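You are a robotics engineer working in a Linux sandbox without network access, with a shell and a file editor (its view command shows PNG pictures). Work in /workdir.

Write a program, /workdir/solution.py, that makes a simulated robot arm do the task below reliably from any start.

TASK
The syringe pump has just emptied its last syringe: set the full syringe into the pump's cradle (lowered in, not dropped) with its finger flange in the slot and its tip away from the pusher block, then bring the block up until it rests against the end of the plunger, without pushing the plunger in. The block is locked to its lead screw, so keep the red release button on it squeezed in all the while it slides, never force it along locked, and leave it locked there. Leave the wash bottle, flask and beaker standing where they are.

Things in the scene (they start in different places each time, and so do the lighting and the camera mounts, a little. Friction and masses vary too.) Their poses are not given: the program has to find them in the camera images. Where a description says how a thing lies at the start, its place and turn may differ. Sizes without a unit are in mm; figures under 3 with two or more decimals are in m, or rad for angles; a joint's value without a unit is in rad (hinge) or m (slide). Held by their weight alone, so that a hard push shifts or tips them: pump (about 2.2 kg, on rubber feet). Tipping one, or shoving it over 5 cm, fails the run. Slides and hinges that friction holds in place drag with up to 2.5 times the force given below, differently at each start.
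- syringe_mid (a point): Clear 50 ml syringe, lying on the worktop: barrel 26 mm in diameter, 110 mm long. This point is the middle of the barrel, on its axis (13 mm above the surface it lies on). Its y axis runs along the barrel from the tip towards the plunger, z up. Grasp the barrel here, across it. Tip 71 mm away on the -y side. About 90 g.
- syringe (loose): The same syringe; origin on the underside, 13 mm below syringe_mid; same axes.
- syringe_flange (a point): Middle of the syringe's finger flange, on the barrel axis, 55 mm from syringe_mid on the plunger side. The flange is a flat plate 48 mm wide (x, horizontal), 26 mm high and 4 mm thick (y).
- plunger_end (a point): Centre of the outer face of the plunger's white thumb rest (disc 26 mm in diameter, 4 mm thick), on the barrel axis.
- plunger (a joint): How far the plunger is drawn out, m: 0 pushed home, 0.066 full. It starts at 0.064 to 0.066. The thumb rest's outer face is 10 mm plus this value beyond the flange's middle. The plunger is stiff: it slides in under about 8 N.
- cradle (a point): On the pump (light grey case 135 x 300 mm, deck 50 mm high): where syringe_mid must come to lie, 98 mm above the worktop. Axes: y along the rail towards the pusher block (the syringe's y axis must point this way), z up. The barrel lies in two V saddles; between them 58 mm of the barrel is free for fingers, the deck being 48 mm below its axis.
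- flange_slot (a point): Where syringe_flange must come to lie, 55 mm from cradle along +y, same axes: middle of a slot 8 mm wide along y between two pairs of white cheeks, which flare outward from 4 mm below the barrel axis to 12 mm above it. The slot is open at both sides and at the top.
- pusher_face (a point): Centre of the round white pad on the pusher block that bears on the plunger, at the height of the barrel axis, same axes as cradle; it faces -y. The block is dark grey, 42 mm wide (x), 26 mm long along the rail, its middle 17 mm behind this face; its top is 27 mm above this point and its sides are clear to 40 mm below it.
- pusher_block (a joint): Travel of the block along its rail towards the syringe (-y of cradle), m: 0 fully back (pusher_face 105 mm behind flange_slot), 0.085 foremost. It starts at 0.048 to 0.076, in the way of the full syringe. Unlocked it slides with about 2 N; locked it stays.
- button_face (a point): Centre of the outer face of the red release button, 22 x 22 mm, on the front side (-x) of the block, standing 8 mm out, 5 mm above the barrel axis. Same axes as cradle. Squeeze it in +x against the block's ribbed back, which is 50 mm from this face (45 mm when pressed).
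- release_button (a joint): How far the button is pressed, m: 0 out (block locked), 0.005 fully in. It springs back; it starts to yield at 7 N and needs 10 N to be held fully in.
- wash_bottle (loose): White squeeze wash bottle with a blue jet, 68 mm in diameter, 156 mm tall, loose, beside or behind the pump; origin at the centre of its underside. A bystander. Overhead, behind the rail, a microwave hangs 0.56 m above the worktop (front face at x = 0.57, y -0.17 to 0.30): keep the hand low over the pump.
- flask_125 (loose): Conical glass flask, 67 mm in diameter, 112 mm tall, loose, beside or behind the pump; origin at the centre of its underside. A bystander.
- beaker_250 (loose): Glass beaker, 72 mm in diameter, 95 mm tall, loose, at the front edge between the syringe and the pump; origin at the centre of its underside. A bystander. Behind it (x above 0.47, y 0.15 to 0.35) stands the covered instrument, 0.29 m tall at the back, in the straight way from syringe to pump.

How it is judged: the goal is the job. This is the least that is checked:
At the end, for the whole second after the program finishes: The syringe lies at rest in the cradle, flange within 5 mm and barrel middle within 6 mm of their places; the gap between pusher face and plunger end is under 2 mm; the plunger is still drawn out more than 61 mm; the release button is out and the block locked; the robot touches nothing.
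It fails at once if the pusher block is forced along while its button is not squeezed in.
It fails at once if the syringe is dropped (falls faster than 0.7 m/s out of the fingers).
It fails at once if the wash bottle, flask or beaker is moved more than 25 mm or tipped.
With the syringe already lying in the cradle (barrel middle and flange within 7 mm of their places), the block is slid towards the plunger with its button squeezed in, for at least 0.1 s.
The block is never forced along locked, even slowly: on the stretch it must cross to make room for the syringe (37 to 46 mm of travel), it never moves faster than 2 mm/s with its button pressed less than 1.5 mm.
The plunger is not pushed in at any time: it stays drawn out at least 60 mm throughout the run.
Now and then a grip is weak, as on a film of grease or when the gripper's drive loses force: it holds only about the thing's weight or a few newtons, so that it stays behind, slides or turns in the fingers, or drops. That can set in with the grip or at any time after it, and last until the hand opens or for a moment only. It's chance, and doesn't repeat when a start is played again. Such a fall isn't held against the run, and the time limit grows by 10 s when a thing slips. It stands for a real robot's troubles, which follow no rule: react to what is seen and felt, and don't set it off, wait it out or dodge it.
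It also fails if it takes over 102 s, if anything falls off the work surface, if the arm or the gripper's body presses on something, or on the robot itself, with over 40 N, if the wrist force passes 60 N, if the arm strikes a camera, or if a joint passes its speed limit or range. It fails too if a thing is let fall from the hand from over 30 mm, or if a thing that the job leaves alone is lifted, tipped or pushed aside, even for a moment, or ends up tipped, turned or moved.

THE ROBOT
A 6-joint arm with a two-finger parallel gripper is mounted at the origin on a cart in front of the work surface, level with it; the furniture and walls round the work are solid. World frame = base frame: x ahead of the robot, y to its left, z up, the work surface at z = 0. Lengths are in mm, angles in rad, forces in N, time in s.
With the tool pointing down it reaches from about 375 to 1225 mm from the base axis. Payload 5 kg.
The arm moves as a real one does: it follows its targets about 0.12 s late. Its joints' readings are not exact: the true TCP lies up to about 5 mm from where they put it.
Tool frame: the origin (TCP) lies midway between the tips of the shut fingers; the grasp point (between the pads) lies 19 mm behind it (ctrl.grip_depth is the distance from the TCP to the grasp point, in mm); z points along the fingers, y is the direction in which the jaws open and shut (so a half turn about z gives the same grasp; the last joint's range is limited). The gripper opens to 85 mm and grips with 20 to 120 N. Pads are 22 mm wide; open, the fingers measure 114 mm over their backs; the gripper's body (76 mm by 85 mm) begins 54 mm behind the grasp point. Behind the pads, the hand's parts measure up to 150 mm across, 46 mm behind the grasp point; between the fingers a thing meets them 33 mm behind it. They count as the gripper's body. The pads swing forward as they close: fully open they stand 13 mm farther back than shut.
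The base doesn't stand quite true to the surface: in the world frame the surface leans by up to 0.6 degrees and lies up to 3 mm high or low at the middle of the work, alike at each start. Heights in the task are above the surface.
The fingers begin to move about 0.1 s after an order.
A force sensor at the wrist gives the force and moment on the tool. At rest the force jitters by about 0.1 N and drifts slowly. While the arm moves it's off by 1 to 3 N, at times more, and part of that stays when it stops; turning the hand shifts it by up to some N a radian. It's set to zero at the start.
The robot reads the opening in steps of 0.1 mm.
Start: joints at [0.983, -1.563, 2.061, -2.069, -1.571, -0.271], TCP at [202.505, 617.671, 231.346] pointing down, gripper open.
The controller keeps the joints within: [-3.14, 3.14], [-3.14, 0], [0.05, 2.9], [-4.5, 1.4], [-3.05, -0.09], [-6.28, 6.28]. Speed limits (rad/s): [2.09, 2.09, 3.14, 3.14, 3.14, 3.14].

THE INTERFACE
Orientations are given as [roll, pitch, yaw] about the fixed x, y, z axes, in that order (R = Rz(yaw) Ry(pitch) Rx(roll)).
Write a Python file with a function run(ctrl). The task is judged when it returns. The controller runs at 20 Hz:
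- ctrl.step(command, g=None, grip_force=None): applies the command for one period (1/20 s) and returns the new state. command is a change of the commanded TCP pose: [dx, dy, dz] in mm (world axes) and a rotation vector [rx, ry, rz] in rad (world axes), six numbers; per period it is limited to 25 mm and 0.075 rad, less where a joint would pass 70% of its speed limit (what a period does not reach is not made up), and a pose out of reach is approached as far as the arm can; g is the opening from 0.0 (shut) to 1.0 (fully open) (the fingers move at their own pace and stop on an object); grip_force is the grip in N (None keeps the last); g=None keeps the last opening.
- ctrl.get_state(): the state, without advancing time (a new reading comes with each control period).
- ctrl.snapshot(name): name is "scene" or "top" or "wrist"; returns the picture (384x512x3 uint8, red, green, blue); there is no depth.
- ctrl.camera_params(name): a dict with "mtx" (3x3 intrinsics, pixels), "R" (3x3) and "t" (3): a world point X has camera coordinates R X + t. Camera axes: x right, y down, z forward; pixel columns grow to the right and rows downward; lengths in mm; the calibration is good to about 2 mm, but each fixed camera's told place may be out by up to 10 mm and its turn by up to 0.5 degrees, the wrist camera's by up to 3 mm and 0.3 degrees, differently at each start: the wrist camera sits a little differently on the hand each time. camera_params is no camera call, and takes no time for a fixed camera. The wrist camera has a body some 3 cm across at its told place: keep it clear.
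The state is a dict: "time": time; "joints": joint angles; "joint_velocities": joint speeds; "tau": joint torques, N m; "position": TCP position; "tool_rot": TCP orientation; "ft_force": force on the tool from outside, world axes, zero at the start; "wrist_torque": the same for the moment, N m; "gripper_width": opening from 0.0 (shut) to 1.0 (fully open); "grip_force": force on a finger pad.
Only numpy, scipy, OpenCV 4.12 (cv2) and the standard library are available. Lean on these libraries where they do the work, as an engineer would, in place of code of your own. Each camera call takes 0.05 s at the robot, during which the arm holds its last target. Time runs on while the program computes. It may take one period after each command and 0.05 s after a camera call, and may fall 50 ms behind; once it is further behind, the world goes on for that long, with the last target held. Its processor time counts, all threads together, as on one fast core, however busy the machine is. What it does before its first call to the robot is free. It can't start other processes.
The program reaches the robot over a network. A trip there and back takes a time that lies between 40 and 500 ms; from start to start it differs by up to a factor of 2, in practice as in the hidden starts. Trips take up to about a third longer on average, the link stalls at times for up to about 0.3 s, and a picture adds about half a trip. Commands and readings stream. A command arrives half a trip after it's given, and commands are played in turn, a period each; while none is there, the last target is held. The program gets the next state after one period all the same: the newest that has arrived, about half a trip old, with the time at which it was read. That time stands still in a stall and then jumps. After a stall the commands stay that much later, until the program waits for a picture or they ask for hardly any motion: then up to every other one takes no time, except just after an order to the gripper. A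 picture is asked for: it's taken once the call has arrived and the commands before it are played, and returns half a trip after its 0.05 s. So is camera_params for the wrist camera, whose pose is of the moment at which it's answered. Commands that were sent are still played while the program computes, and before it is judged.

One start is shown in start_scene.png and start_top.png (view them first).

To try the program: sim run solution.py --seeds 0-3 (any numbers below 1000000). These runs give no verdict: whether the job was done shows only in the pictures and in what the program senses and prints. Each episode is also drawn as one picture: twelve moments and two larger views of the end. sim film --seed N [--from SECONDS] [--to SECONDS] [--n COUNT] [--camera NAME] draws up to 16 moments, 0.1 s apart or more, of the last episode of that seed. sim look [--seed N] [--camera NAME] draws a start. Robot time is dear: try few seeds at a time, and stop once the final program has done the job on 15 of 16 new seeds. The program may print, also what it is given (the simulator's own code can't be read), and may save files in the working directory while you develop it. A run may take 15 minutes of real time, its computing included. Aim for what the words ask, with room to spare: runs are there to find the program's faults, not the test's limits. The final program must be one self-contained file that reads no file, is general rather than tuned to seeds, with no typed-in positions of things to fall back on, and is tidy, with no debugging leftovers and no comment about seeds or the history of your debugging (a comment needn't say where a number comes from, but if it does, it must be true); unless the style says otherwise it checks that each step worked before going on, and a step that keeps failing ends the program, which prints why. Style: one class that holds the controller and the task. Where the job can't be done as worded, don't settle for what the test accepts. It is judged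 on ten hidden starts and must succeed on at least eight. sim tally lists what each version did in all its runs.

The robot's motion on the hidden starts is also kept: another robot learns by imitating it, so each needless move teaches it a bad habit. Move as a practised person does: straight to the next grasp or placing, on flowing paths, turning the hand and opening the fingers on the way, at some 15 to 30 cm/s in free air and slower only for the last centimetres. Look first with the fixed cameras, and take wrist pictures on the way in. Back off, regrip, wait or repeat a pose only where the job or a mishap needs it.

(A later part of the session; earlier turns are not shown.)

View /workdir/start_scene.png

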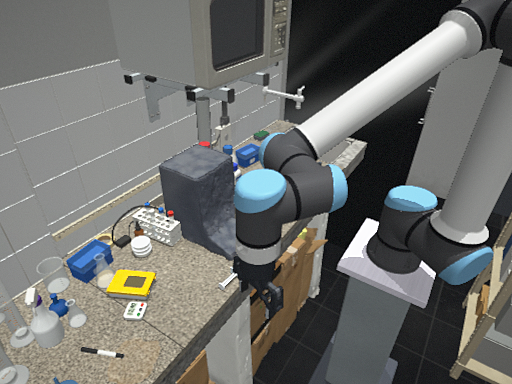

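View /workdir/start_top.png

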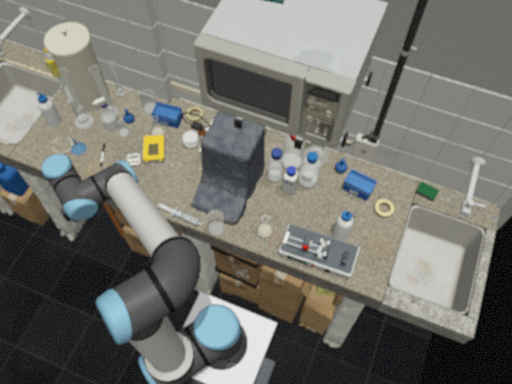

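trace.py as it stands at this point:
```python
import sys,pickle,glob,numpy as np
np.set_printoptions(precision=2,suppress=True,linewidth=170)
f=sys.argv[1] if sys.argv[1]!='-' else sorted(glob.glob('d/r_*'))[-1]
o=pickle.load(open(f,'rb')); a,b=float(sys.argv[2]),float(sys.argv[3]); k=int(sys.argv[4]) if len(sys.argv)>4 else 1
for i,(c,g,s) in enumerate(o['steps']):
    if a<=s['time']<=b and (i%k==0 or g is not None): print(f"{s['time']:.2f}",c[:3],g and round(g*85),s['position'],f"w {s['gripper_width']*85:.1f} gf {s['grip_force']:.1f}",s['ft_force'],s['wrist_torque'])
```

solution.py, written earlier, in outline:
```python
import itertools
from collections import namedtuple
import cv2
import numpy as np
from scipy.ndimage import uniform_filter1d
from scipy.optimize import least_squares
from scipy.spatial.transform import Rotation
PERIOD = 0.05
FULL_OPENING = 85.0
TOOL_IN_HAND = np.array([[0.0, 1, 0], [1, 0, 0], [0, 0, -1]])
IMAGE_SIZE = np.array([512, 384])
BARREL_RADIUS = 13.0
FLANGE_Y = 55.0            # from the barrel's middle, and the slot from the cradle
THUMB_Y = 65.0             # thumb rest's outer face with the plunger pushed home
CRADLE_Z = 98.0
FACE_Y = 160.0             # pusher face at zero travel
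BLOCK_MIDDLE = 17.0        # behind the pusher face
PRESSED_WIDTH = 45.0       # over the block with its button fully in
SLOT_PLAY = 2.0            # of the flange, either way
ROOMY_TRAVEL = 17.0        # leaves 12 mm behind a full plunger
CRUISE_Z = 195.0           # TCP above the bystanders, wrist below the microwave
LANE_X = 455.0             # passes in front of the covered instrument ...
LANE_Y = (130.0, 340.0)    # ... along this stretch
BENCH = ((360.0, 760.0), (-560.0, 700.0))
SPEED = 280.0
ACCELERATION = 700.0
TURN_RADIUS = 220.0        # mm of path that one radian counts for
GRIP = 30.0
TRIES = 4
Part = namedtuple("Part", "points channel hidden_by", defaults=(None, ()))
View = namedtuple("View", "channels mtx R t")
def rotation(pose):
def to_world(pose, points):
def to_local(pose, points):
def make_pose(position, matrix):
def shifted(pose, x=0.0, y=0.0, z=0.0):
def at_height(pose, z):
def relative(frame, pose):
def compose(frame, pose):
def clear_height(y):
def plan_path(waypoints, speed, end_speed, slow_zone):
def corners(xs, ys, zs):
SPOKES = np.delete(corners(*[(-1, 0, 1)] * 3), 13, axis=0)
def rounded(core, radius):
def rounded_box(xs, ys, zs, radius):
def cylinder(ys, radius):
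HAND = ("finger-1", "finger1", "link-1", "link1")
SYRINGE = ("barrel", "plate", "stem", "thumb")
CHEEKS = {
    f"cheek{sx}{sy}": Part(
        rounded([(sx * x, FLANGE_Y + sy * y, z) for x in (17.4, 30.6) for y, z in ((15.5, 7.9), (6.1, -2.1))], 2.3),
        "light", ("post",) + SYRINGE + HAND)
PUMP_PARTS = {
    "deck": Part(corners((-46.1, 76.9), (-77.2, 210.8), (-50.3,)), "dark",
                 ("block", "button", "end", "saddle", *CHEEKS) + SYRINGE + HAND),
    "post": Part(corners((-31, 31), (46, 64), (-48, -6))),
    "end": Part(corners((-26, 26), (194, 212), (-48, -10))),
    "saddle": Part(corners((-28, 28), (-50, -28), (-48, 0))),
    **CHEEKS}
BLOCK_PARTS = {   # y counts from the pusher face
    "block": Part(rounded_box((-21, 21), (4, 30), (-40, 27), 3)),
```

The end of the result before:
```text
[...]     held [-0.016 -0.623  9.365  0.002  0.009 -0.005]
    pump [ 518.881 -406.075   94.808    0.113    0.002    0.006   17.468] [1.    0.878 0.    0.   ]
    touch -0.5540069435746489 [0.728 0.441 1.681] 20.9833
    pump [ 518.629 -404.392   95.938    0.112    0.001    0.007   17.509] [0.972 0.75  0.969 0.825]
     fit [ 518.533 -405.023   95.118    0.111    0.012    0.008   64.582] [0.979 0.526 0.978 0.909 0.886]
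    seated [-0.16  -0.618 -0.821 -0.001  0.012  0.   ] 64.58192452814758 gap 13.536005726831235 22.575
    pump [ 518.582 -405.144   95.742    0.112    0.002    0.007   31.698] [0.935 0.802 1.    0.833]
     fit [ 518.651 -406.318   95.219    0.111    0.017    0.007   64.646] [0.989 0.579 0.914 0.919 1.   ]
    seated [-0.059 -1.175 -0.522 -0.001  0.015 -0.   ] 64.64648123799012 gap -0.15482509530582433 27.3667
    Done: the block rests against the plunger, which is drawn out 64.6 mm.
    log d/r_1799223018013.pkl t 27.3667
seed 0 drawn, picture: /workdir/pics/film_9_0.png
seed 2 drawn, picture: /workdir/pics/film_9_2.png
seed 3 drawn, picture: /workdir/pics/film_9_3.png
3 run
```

```bash
cd /workdir; cat > v4.py <<'E'
import pickle,glob,sys
from solution import *
rows=[]
for f in sorted(glob.glob('d/r_*'))[-4:]:
    o=pickle.load(open(f,'rb')); row=[];seen=set()
    for F in o['fits']:
        if F['name']!='syringe_model' or F['pic'] in seen or len(row)>2: continue
        seen.add(F['pic']); im=o['pics'][F['pic']][1]; v=make_view(im,*F['cam']); sc=4
        I=cv2.resize(im[...,::-1],None,fx=sc,fy=sc,interpolation=2); parts={k:Part(*p) for k,p in F['parts'].items()}
        names,a,b,sh,sp,n=outline(v,parts)
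        for k in set(names.tolist()):
            m=names==k; off=find_edges(v,parts[k].channel,sp[m],n[m],2)
            for q,e in zip(sp[m],off): cv2.circle(I,tuple(np.round(((q+.5)*sc-.5)*8).astype(int)),10,(0,200,0) if abs(e)<.8 else (255,0,255),-1,cv2.LINE_AA,3)
        c=(project(v,to_world(F['v'],(0,50,13)))*sc).astype(int); row.append(I[c[1]-200:c[1]+250,c[0]-330:c[0]+330])
    rows.append(np.hstack(row))
cv2.imwrite('a.png',np.vstack(rows))
E
python3 v4.py; python3 trace.py d/r_1799223018013.pkl 5.5 9.3
```

View /workdir/a.png

```text
5.54 [ -0.45   0.68 -12.43] None [ 503.06 -284.22  185.39] w 63.9 gf 0.0 [ 0.27  0.11 -1.41] [0.02 0.04 0.  ]
5.59 [ -0.35   0.5  -12.41] None [ 502.87 -283.92  180.74] w 63.9 gf 0.0 [-0.06 -0.07  0.72] [-0.02  0.01  0.  ]
5.62 [ -0.21   0.27 -11.22] None [ 502.74 -283.67  176.71] w 63.9 gf 0.0 [ 0.13 -0.21  1.47] [-0.02 -0.01  0.01]
5.68 [-0.1   0.08 -9.48] None [ 502.46 -283.17  167.47] w 63.9 gf 0.0 [-0.61  0.15  1.72] [-0.02 -0.   -0.  ]
5.72 [-0.05  0.   -7.73] None [ 502.15 -282.66  159.2 ] w 63.9 gf 0.0 [-1.06  0.26  2.48] [-0.01  0.   -0.  ]
5.78 [-0.04  0.   -6.11] None [ 501.72 -282.01  147.97] w 63.9 gf 0.0 [ 0.48 -0.55  0.39] [-0.01  0.01  0.01]
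5.83 [-0.03  0.   -4.78] None [ 501.27 -281.38  136.1 ] w 63.9 gf 0.0 [ 0.27 -0.08 -0.6 ] [ 0.  0. -0.]
5.88 [-0.02  0.   -3.4 ] None [ 500.86 -280.86  124.57] w 63.9 gf 0.0 [-1.08  1.6  -0.93] [-0.  0.  0.]
5.93 [-0.01  0.   -2.07] None [ 500.51 -280.46  112.55] w 63.9 gf 0.0 [-0.22  1.26 -0.44] [0.   0.01 0.  ]
5.99 [-0.    0.   -0.81] None [ 500.29 -280.26  102.6 ] w 63.9 gf 0.0 [-0.82  0.4  -1.05] [0.   0.   0.01]
6.03 [-0.   0.  -0.2] None [ 500.21 -280.2    97.88] w 63.9 gf 0.0 [-0.88 -0.25 -1.35] [-0.    0.    0.01]
6.07 [0. 0. 0.] 52 [ 500.2  -280.23   92.98] w 63.9 gf 0.0 [-0.2  -0.66 -0.7 ] [-0.02 -0.01  0.  ]
6.12 [0. 0. 0.] None [ 500.11 -280.16   88.27] w 63.9 gf 0.0 [ 0.18 -0.58 -0.86] [-0.01  0.    0.01]
6.18 [0.46 0.05 0.2 ] 51 [ 500.05 -280.13   84.19] w 63.9 gf 0.0 [ 0.13 -0.47 -0.74] [-0. -0. -0.]
6.22 [0.46 0.05 0.2 ] 49 [ 500.05 -280.12   82.72] w 63.9 gf 0.0 [-0.66  0.01 -0.87] [-0.  0. -0.]
6.29 [0.46 0.05 0.2 ] 48 [ 500.08 -280.16   81.62] w 63.9 gf 0.0 [-0.28  0.18 -0.33] [-0.01 -0.   -0.  ]
6.33 [0.46 0.05 0.2 ] 46 [ 500.11 -280.18   81.41] w 61.6 gf 0.0 [-0.2  -0.01 -0.34] [-0.01 -0.    0.  ]
6.38 [0.46 0.05 0.2 ] 45 [ 500.22 -280.17   81.3 ] w 54.6 gf 0.0 [-0.29  0.07 -0.5 ] [-0.    0.01 -0.  ]
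6.43 [0. 0. 0.] 0.0 [ 500.51 -280.17   81.37] w 50.9 gf 0.0 [-0.12 -0.08 -0.29] [-0.01  0.01  0.  ]
6.48 [0. 0. 0.] None [ 500.79 -280.22   81.56] w 49.4 gf 4.0 [-6.99  0.89  6.87] [ 0.25  1.98 -0.02]
6.54 [0. 0. 0.] None [ 501.39 -280.21   81.89] w 48.0 gf 6.4 [-3.79  0.59  2.51] [ 0.12  1.1  -0.02]
6.57 [0. 0. 0.] None [ 501.63 -280.17   81.97] w 47.1 gf 9.8 [2.4  2.64 4.8 ] [ 0.62 -0.51 -0.  ]
6.62 [0. 0. 0.] None [ 502.18 -280.12   82.19] w 45.8 gf 12.4 [6.25 3.09 3.4 ] [ 0.73 -1.44 -0.01]
6.67 [-0.03  0.3   0.  ] None [ 502.77 -280.15   82.48] w 44.3 gf 31.5 [5.95 2.18 0.65] [ 0.55 -1.11 -0.02]
6.74 [-0.12  1.06  0.  ] None [ 502.83 -280.14   82.5 ] w 44.3 gf 31.9 [4.58 1.22 1.75] [ 0.3  -0.9  -0.04]
6.78 [-0.21  1.89  0.  ] None [ 502.84 -280.14   82.5 ] w 44.3 gf 31.8 [4.36 1.08 1.95] [ 0.28 -0.84 -0.02]
6.83 [-0.27  2.42  0.  ] None [ 502.84 -280.13   82.5 ] w 44.3 gf 31.8 [4.1  1.17 2.01] [ 0.27 -0.81 -0.04]
6.89 [-0.28  2.48  0.  ] None [ 502.84 -280.09   82.51] w 44.3 gf 31.6 [ 4.71 -1.13  0.32] [-0.3  -0.89 -0.05]
6.94 [-0.28  2.48  0.  ] None [ 502.81 -279.8    82.52] w 44.3 gf 31.4 [ 4.74 -1.57 -0.47] [-0.43 -0.95 -0.06]
6.96 [-0.28  2.48  0.  ] None [ 502.78 -279.58   82.53] w 44.3 gf 31.4 [ 4.82 -1.49 -0.34] [-0.44 -0.94 -0.05]
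7.03 [-0.28  2.48  0.  ] None [ 502.57 -277.68   82.53] w 44.3 gf 31.5 [ 4.73 -2.23 -0.33] [-0.45 -0.88 -0.05]
7.09 [-0.28  2.48  0.  ] None [ 502.31 -275.35   82.54] w 44.3 gf 31.5 [ 5.04 -1.73  0.4 ] [-0.43 -0.85 -0.04]
7.13 [-0.28  2.48  0.  ] None [ 502.1  -273.46   82.55] w 44.3 gf 31.5 [ 4.93 -1.62 -0.55] [-0.43 -0.8  -0.04]
7.19 [-0.28  2.48  0.  ] None [ 501.79 -270.65   82.56] w 44.3 gf 31.6 [ 4.02 -1.83  0.59] [-0.43 -0.76 -0.05]
7.23 [-0.28  2.48  0.  ] None [ 501.55 -268.61   82.57] w 44.3 gf 31.6 [ 4.47 -1.9   0.71] [-0.42 -0.72 -0.05]
7.28 [-0.28  2.48  0.  ] None [ 501.27 -266.13   82.58] w 44.3 gf 31.6 [ 4.07 -1.97  1.08] [-0.42 -0.68 -0.05]
7.32 [-0.27  2.38  0.  ] None [ 501.09 -264.49   82.59] w 44.3 gf 31.6 [ 3.33 -1.8   1.18] [-0.43 -0.64 -0.04]
7.32 [-0.2   1.79  0.  ] None [ 501.09 -264.49   82.59] w 44.3 gf 31.6 [ 3.33 -1.8   1.18] [-0.43 -0.64 -0.04]
7.44 [-0.11  0.96  0.  ] None [ 500.39 -258.3    82.62] w 44.3 gf 31.6 [ 3.11 -1.78  1.75] [-0.45 -0.53 -0.04]
7.49 [-0.03  0.24  0.  ] None [ 500.12 -255.85   82.63] w 44.3 gf 31.7 [ 3.41 -1.47  2.3 ] [-0.38 -0.49 -0.04]
7.54 [0. 0. 0.] None [ 499.88 -253.77   82.64] w 44.3 gf 31.7 [ 3.36 -1.88  2.2 ] [-0.43 -0.46 -0.06]
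7.58 [0. 0. 0.] None [ 499.74 -252.47   82.64] w 44.3 gf 31.6 [ 2.98 -1.74  2.07] [-0.44 -0.43 -0.05]
7.62 [0. 0. 0.] None [ 499.55 -250.86   82.65] w 44.3 gf 31.7 [ 2.69 -1.58  2.5 ] [-0.4  -0.41 -0.05]
7.68 [0. 0. 0.] None [ 499.31 -248.71   82.65] w 44.3 gf 31.7 [ 2.22 -1.37  3.14] [-0.37 -0.37 -0.05]
7.73 [-0.46 -0.05 -0.2 ] 46 [ 499.2  -247.74   82.66] w 44.3 gf 31.7 [ 2.69 -1.47  3.23] [-0.36 -0.37 -0.05]
7.78 [-0.46 -0.05 -0.2 ] 48 [ 499.14 -247.27   82.67] w 44.3 gf 31.7 [ 2.46 -1.64  2.86] [-0.38 -0.36 -0.06]
7.82 [-0.46 -0.05 -0.2 ] 49 [ 499.13 -247.14   82.67] w 44.3 gf 31.7 [ 2.52 -1.62  3.  ] [-0.39 -0.35 -0.05]
7.86 [-0.46 -0.05 -0.2 ] 51 [ 499.12 -247.05   82.67] w 44.3 gf 31.7 [ 2.4  -1.6   2.87] [-0.39 -0.35 -0.05]
7.93 [-0.46 -0.05 -0.2 ] 52 [ 499.04 -247.07   82.66] w 44.3 gf 32.0 [ 3.95 -1.29  3.24] [-0.31 -0.72 -0.04]
7.99 [0. 0. 0.] 66 [ 498.45 -246.99   82.33] w 46.2 gf 7.3 [-4.44 -2.07  6.35] [-0.59  1.09 -0.03]
8.03 [0. 0. 0.] None [ 498.07 -247.     82.19] w 47.5 gf 4.3 [-8.79 -2.41  5.18] [-0.7   2.34  0.05]
8.09 [0. 0. 0.] None [ 497.35 -247.04   81.86] w 49.1 gf 3.8 [-7.55 -2.72  5.36] [-0.75  2.11  0.06]
8.14 [0. 0. 0.] None [ 496.91 -247.05   81.64] w 50.6 gf 1.2 [-2.39 -2.53  0.24] [-0.66  0.56  0.05]
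8.18 [0. 0. 0.] None [ 496.73 -246.95   81.48] w 51.9 gf 0.0 [-0.27 -0.4  -0.27] [-0.  0.  0.]
8.51 [0.   0.   0.31] 60 [ 496.46 -246.88   81.3 ] w 66.0 gf 0.0 [-0.15 -0.31 -0.38] [-0.   -0.   -0.01]
8.56 [0.   0.   1.17] None [ 496.46 -246.88   81.29] w 66.0 gf 0.0 [-0.1  -0.04 -0.44] [-0.01 -0.01  0.01]
8.61 [0.   0.   2.63] None [ 496.46 -246.89   81.3 ] w 66.0 gf 0.0 [-0.13 -0.2  -0.45] [-0.01 -0.   -0.  ]
8.66 [0.   0.   4.36] None [ 496.46 -246.88   81.3 ] w 66.0 gf 0.0 [-0.18 -0.04 -0.41] [-0.02 -0.01 -0.01]
8.70 [0.   0.   6.12] None [ 496.45 -246.87   81.37] w 66.0 gf 0.0 [-0.2  -0.11 -0.5 ] [-0.01 -0.01  0.  ]
8.77 [0.   0.   7.87] None [ 496.39 -246.83   82.01] w 60.5 gf 0.0 [-0.39  0.21 -0.98] [-0.  0.  0.]
8.80 [0.   0.   9.62] None [ 496.36 -246.8    82.85] w 60.0 gf 0.0 [-0.41  0.09 -0.97] [-0.01 -0.    0.01]
8.86 [ 0.    0.   11.01] None [ 496.3  -246.75   85.63] w 60.0 gf 0.0 [-0.27 -0.07 -1.6 ] [-0.   -0.   -0.01]
8.91 [ 0.    0.   11.25] None [ 496.27 -246.73   89.67] w 60.0 gf 0.0 [ 0.07 -0.46 -1.75] [-0.01 -0.01 -0.01]
8.94 [-0.03  0.24 10.56] None [ 496.26 -246.72   93.29] w 60.0 gf 0.0 [ 0.49 -0.33 -1.37] [-0.   -0.01  0.  ]
9.00 [-0.13  1.16  9.28] None [ 496.27 -246.74  101.46] w 60.0 gf 0.0 [ 0.68 -0.71 -1.43] [-0.02 -0.01 -0.01]
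9.05 [-0.23  2.07  8.17] None [ 496.32 -246.78  110.27] w 60.0 gf 0.0 [ 0.37  1.11 -1.6 ] [-0.01  0.    0.01]
9.12 [-0.33  2.98  7.18] None [ 496.45 -246.88  123.9 ] w 60.0 gf 0.0 [ 1.08 -0.35 -0.98] [-0.01 -0.01 -0.01]
9.15 [-0.44  4.03  6.38] None [ 496.54 -246.85  131.03] w 60.0 gf 0.0 [ 1.03 -0.31 -0.29] [-0.04 -0.    0.  ]
9.22 [-0.56  5.05  5.47] None [ 496.6  -246.36  144.79] w 60.0 gf 0.0 [-0.11  0.16  0.61] [-0.07 -0.   -0.  ]
9.27 [-0.67  6.06  4.48] None [ 496.51 -245.19  154.12] w 60.0 gf 0.0 [-0.63 -0.14  0.19] [-0.08 -0.01 -0.  ]
9.30 [-0.76  6.94  3.42] None [ 496.38 -243.92  159.78] w 60.0 gf 0.0 [-0.43 -1.44  1.2 ] [-0.08 -0.01  0.01]
```

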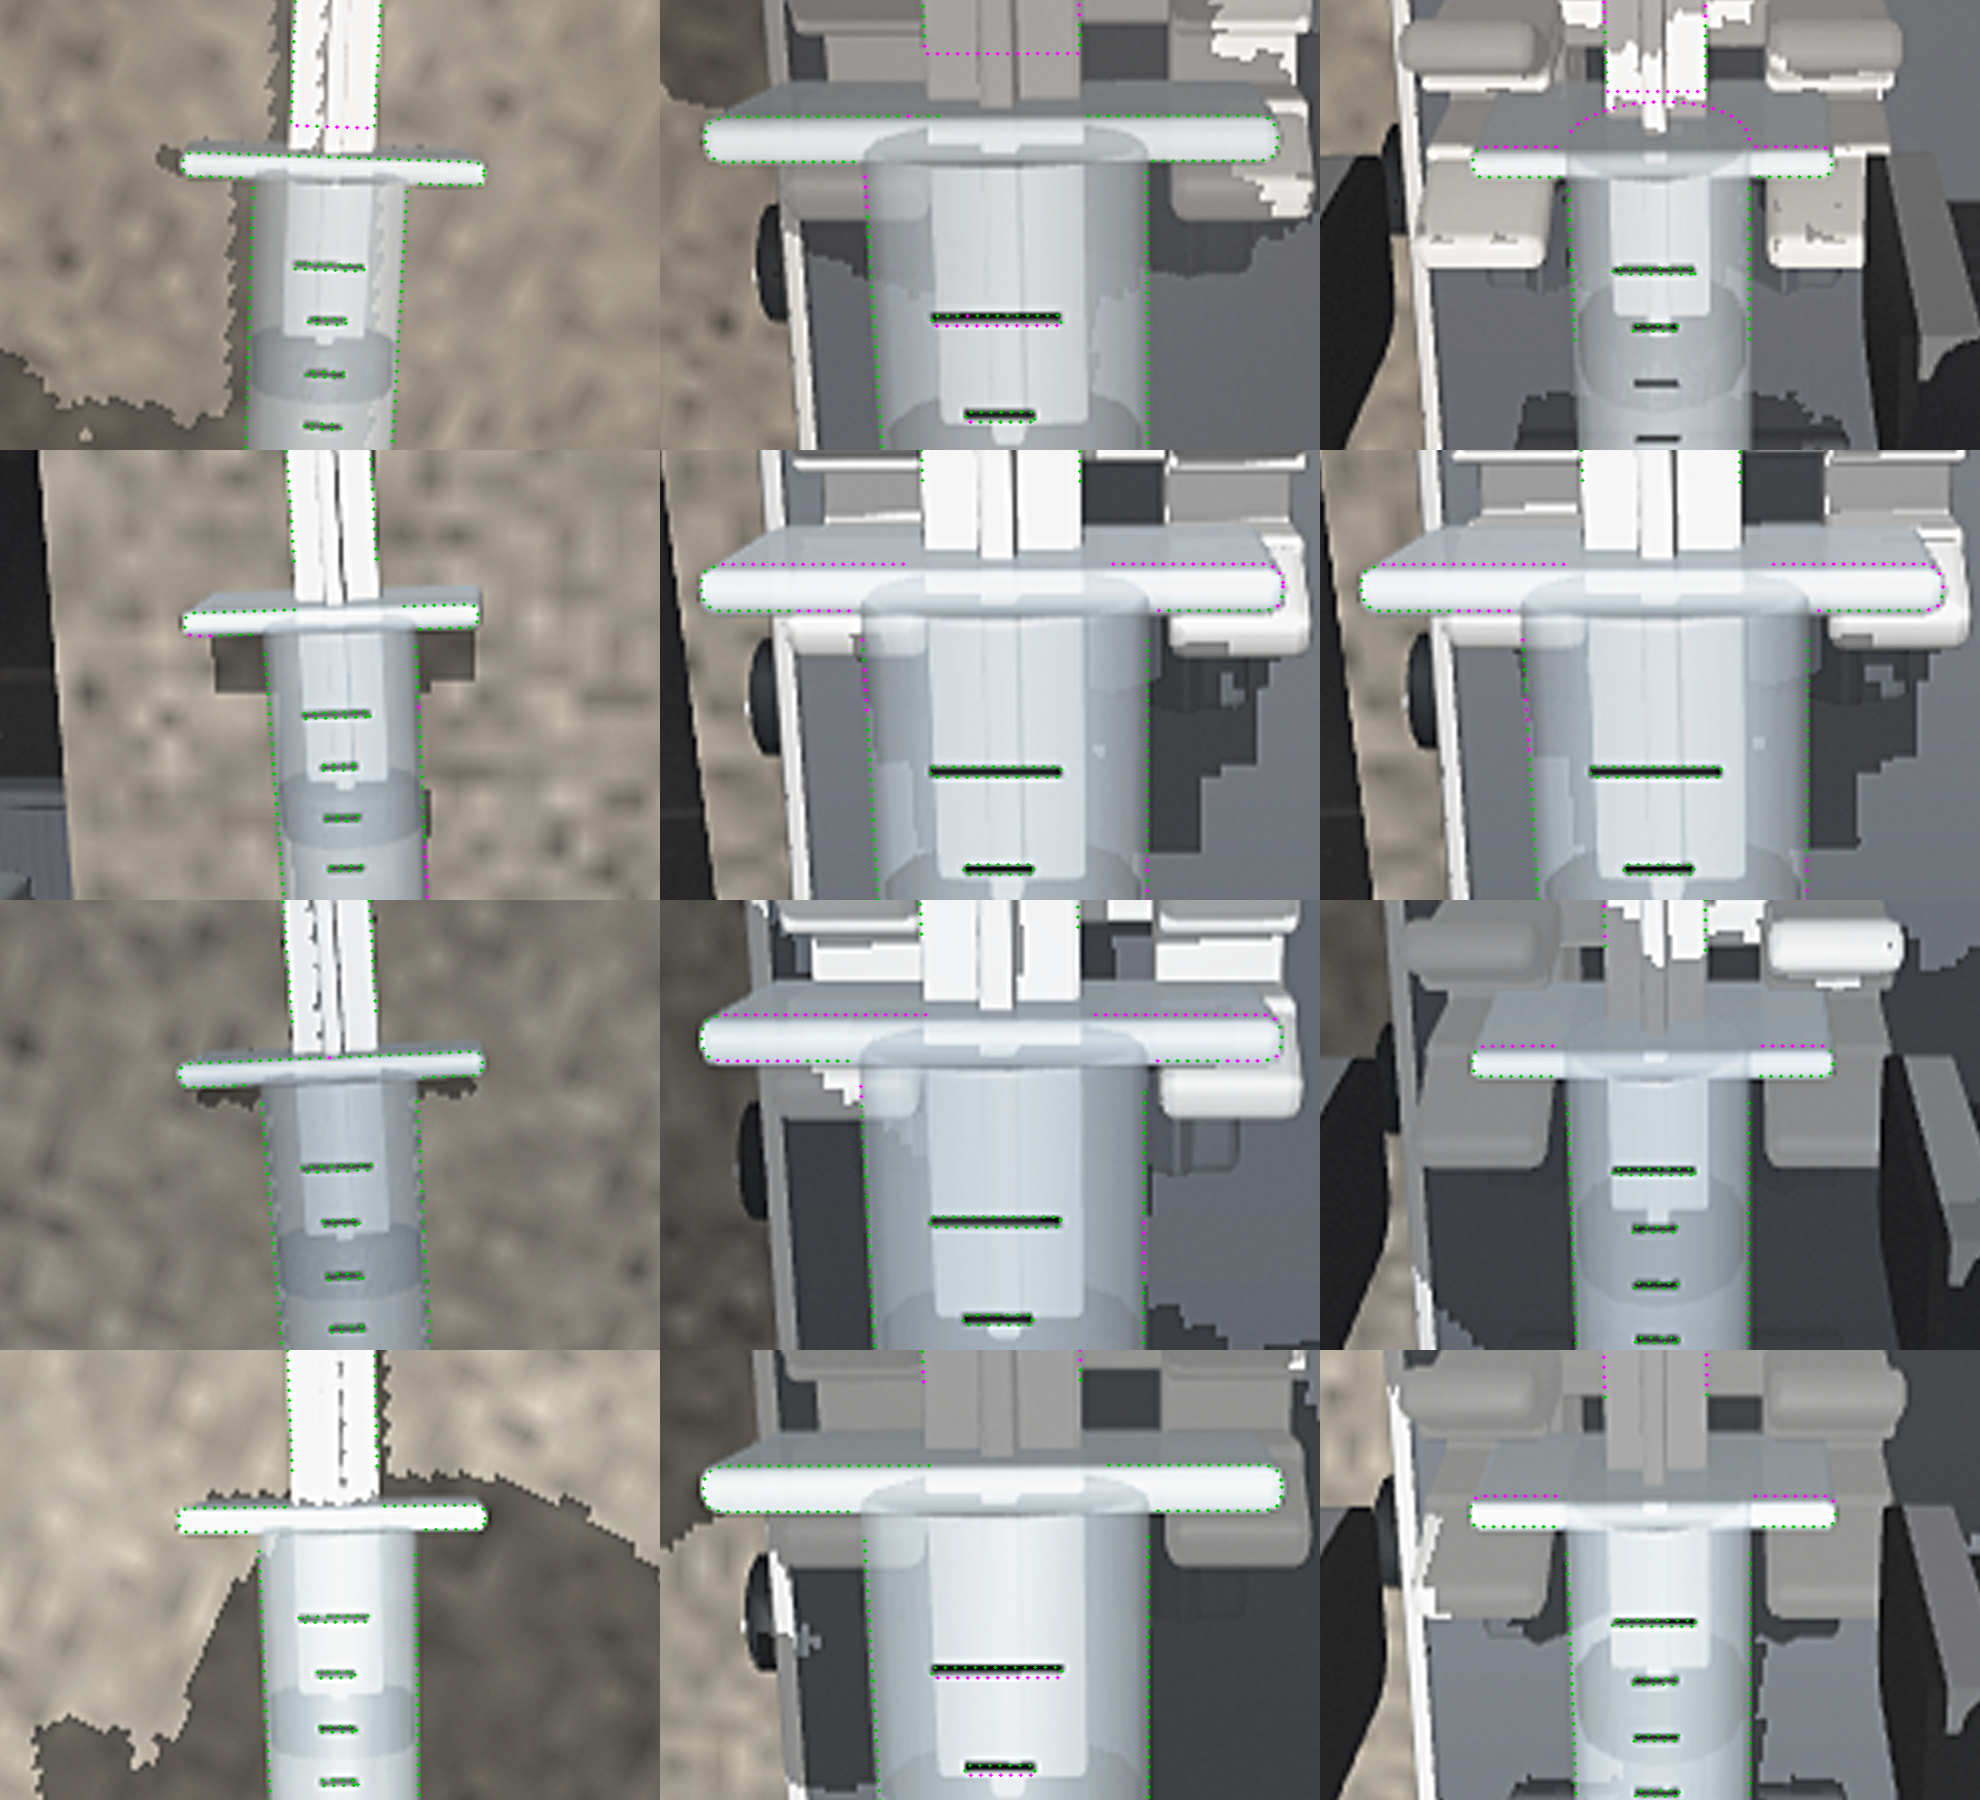

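```bash
cd /workdir; cat > ba.py <<'E'
import pickle,glob,sys
import solution as S
from solution import *
np.set_printoptions(precision=2,suppress=True,linewidth=170,legacy='1.25')
D=dict(f=0,k1=0,dx0=-46.1,dx1=76.9,dy0=-77.2,dy1=210.8,dz=-50.3,ci=17.4,co=30.6,cy=15.5,cz=7.9,by=6.1,padr=15.6,pad0=.15,pad1=3.85,bx=-29.5,by0=5.7,by1=28.1,bz=16.1,
 br=12.85,be=-55,tip=-71.7,fx=23.85,ft=1.8,fy=55,flo=10,m0=-48.5,md=8.82,mz=13.1,sw=6.85,tr=12.75,cp=0)
SD=dict.fromkeys(D,1.); SD.update(f=.005,k1=.01,md=.1,fy=.3,fx=.2,br=.2,mz=.2,pad0=.1,bz=.2,cp=.003,flo=.01)
def setd(v):
    d=type('D',(),dict(zip(D,v)))
    def up(T,k,p): T[k]=T[k]._replace(points=p)
    up(PUMP_PARTS,'deck',corners((d.dx0,d.dx1),(d.dy0,d.dy1),(d.dz,)))
    for sx in (-1,1):
        for sy in (-1,1): up(PUMP_PARTS,f'cheek{sx}{sy}',rounded([(sx*x,55+sy*y,z) for x in (d.ci,d.co) for y,z in ((d.cy,d.cz),(d.by,-2.1))],2.3))
    up(BLOCK_PARTS,'pad',cylinder((d.pad0,d.pad1),d.padr)); up(BLOCK_PARTS,'button',rounded_box((d.bx,-15),(d.by0,d.by1),(-6.3,d.bz),3.2))
    up(BARREL_PARTS,'barrel',cylinder((d.be,53),d.br)); up(BARREL_PARTS,'tip',cylinder((d.tip,-58),2.85))
    up(BARREL_PARTS,'flange',rounded_box((-d.fx,d.fx),(d.fy-d.ft,d.fy+d.ft),(d.flo,13),1.3))
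    for i in range(11): up(BARREL_PARTS,f'mark{i}',corners((-3,3) if i%5 else (-5.5,5.5),d.m0+d.md*i+np.array([-.45,.45]),(d.mz,)))
    S.STEM=corners((-d.sw,d.sw),(-74,-4),(-1,1)); S.THUMB=cylinder((-3.85,-.15),d.tr)
    return d
p=list(D.values()); sig=[SD[k] for k in D]; nD=len(p); obs=[]
def add(v,s): i=len(p); p.extend(v); sig.extend(s); return np.arange(i,i+len(v))
runs=[]
for f in sys.argv[1:]:
    o=pickle.load(open(f,'rb')); by={}
    for F in o['fits'][1:]: by.setdefault(F['pic'],{}).setdefault(F['name'],F)
    pics=sorted(by)[:6]
    cam=add(np.zeros(3),[.003]*3); P0=by[pics[0]]['pump_model']['v']; ztilt=add(P0[[2,4,5]],[3,.005,.005]); xy=add(P0[[0,1,3]],[3,3,.02])
    xy2=None; R=dict(cam=cam,z=ztilt,xy=[])
    for j,k in enumerate(pics):
        n,im,st,_=o['pics'][k]; F=list(by[k].values())[0]; v=make_view(im,*F['cam']); T=SyringeLoader.__new__(SyringeLoader); T.state=st; hm=hand_model(T.hand,T.opening)
        if j in (1,5) and 'pump_model' in by[k]: xy=add(by[k]['pump_model']['v'][[0,1,3]],[3,3,.02])
        ob=dict(v=v,hm=hm,cam=cam,j=j)
        if j>3 and 'pump_model' not in by[k]: continue
        if j!=2: ob.update(zt=ztilt,xy=xy,tr=add([by[k]['pump_model']['v'][6] if j!=3 else 17],[2 if j!=3 else 1e-3]))
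        if j in (2,3): ob['syr']=add(by[k]['syringe_model']['v'],[3,3,3,.02,.003 if j==2 else .01,.02,1])
        if j>3: ob['seat']=add([0,by[k]['syringe_model']['v'][6],0],[2,1,.02])
        obs.append(ob)
    runs.append(R)
p=np.array(p,float); sig=np.array(sig); p0=p.copy()
def model(p,ob,d):
    parts={}
    if 'zt' in ob:
        x,y,yaw=p[ob['xy']]; z,a,b=p[ob['zt']]; P=np.r_[x,y,z,yaw,a,b,p[ob['tr']]]; parts|=pump_model(P)
    if 'syr' in ob: parts|=syringe_model(p[ob['syr']])
    if 'seat' in ob: y,dr,ro=p[ob['seat']]; parts|=syringe_model(np.r_[shifted(P,y=y)+[0,0,0,0,0,ro],dr])
    v=ob['v']; dR=Rotation.from_rotvec(p[ob['cam']]+[d.cp,0,0]).as_matrix(); c=np.array([0,30,135.])
    K=v.mtx.copy(); K[0,0]*=1+d.f; K[1,1]*=1+d.f
    return v._replace(R=dR@v.R,t=dR@(v.t-c)+c,mtx=K),parts|ob['hm']
K1=[0]
def proj(view,pts):
    c=pts@view.R.T+view.t; n=c[...,:2]/c[...,2:]; n=n*(1+K1[0]*np.minimum((n**2).sum(-1,keepdims=True),1)); return n*view.mtx[0,0]+view.mtx[:2,2]
S.project=proj
def sd(p): d=setd(p[:nD]); K1[0]=d.k1; return d
for reach in (4,3,2,2):
    J=[];r=[];nm=[]
    for ob in obs:
        d=sd(p); v,parts=model(p,ob,d); names,a,b,sh,sp,n=outline(v,parts); off=np.zeros(len(a))
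        for k in set(names.tolist()): m=names==k; off[m]=find_edges(v,parts[k].channel,sp[m],n[m],reach)
        def pos(q):
            v,parts=model(q,ob,sd(q)); P=np.vstack([x.points for x in parts.values()]); return (proj(v,P[a]*(1-sh)+P[b]*sh)*n).sum(1)
        base=pos(p); Ji=np.zeros((len(a),len(p)))
        for j in np.concatenate([np.arange(nD)]+[ob[k] for k in ('cam','zt','xy','tr','syr','seat') if k in ob]):
            q=p.copy(); q[j]+=sig[j]*1e-3; Ji[:,j]=(pos(q)-base)*1e3
        ok=~np.isnan(off); J.append(Ji[ok]); r.append(off[ok])
    J=np.vstack(J); r=np.concatenate(r); w=np.ones(len(r)); z0=(p-p0)/sig
    for it in range(8):
        z=np.linalg.solve((J*w[:,None]).T@J+np.eye(len(p)),J.T@(w*r)-z0); e=J@z-r; w=1/(1+(e/(reach/5))**2)
    p+=z*sig; print(len(r),np.median(abs(e)),np.mean(abs(e)<.7))
print({k:round(v,4 if abs(v)<.1 else 2) for k,v in zip(D,p)})
for R in runs: print(np.degrees(p[R['cam']]),p[R['z']]*[1,57,57])
for ob in obs:
    if 'seat' in ob: print(ob['j'],p[ob['seat']],p[ob['tr']],'gap',160-p[ob['tr']][0]-65-p[ob['seat']][:2].sum())
    if 'syr' in ob: print(ob['j'],p[ob['syr']]*[1,1,1,57,57,57,1])
E
OMP_NUM_THREADS=2 python3 ba.py d/r_1799222826410.pkl d/r_1799223016434.pkl d/r_1799223018013.pkl
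```

```text
9116 0.12557682203707643 0.9595217200526547
9082 0.11279916488704816 0.9692798942964105
9052 0.10818997308782388 0.9727132125497128
9028 0.10777248327758228 0.972972972972973
{'f': 0.0011, 'k1': 0.0015, 'dx0': -46.08, 'dx1': 77.23, 'dy0': -77.33, 'dy1': 212.08, 'dz': -49.75, 'ci': 17.51, 'co': 30.94, 'cy': 15.76, 'cz': 6.68, 'by': 6.3, 'padr': 15.82, 'pad0': 0.17, 'pad1': 4.14, 'bx': -29.62, 'by0': 5.84, 'by1': 28.44, 'bz': 16.17, 'br': 12.9, 'be': -54.49, 'tip': -71.56, 'fx': 23.87, 'ft': 1.72, 'fy': 54.79, 'flo': 10.0, 'm0': -48.58, 'md': 8.84, 'mz': 12.96, 'sw': 6.9, 'tr': 12.97, 'cp': -0.0037}
[-0.09 -0.09  0.05] [93.72  0.46  0.2 ]
[-0.05 -0.19  0.03] [94.35  0.37  0.34]
[-0.07 -0.02  0.08] [93.62  0.45  0.4 ]
2 [486.06 480.09  11.76 -66.53  -0.41  -0.12  65.96]
3 [ 566.65 -311.85  149.17   12.78    0.39    0.38   65.91]
4 [ 0.24 65.4   0.  ] [16.1] gap 13.261268440847289
5 [-0.88 65.47  0.01] [30.5] gap -0.08443095780341991
2 [516.08 445.43  11.92  22.33  -0.31   0.17  66.5 ]
3 [ 482.58 -344.84  150.65   -3.58    0.81    0.7    66.5 ]
4 [ 0.02 66.32 -0.  ] [15.38] gap 13.281203851870856
5 [-1.15 66.43  0.  ] [29.79] gap -0.0742328127544738
2 [478.2  421.21  12.35 -63.98  -0.17   0.53  65.  ]
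3 [ 518.69 -404.79  149.51    6.49    0.85    0.38   65.  ]
4 [ 0.22 65.44  0.  ] [15.78] gap 13.561025173824802
5 [-1.08 65.42  0.  ] [30.63] gap 0.03376574710894431
```

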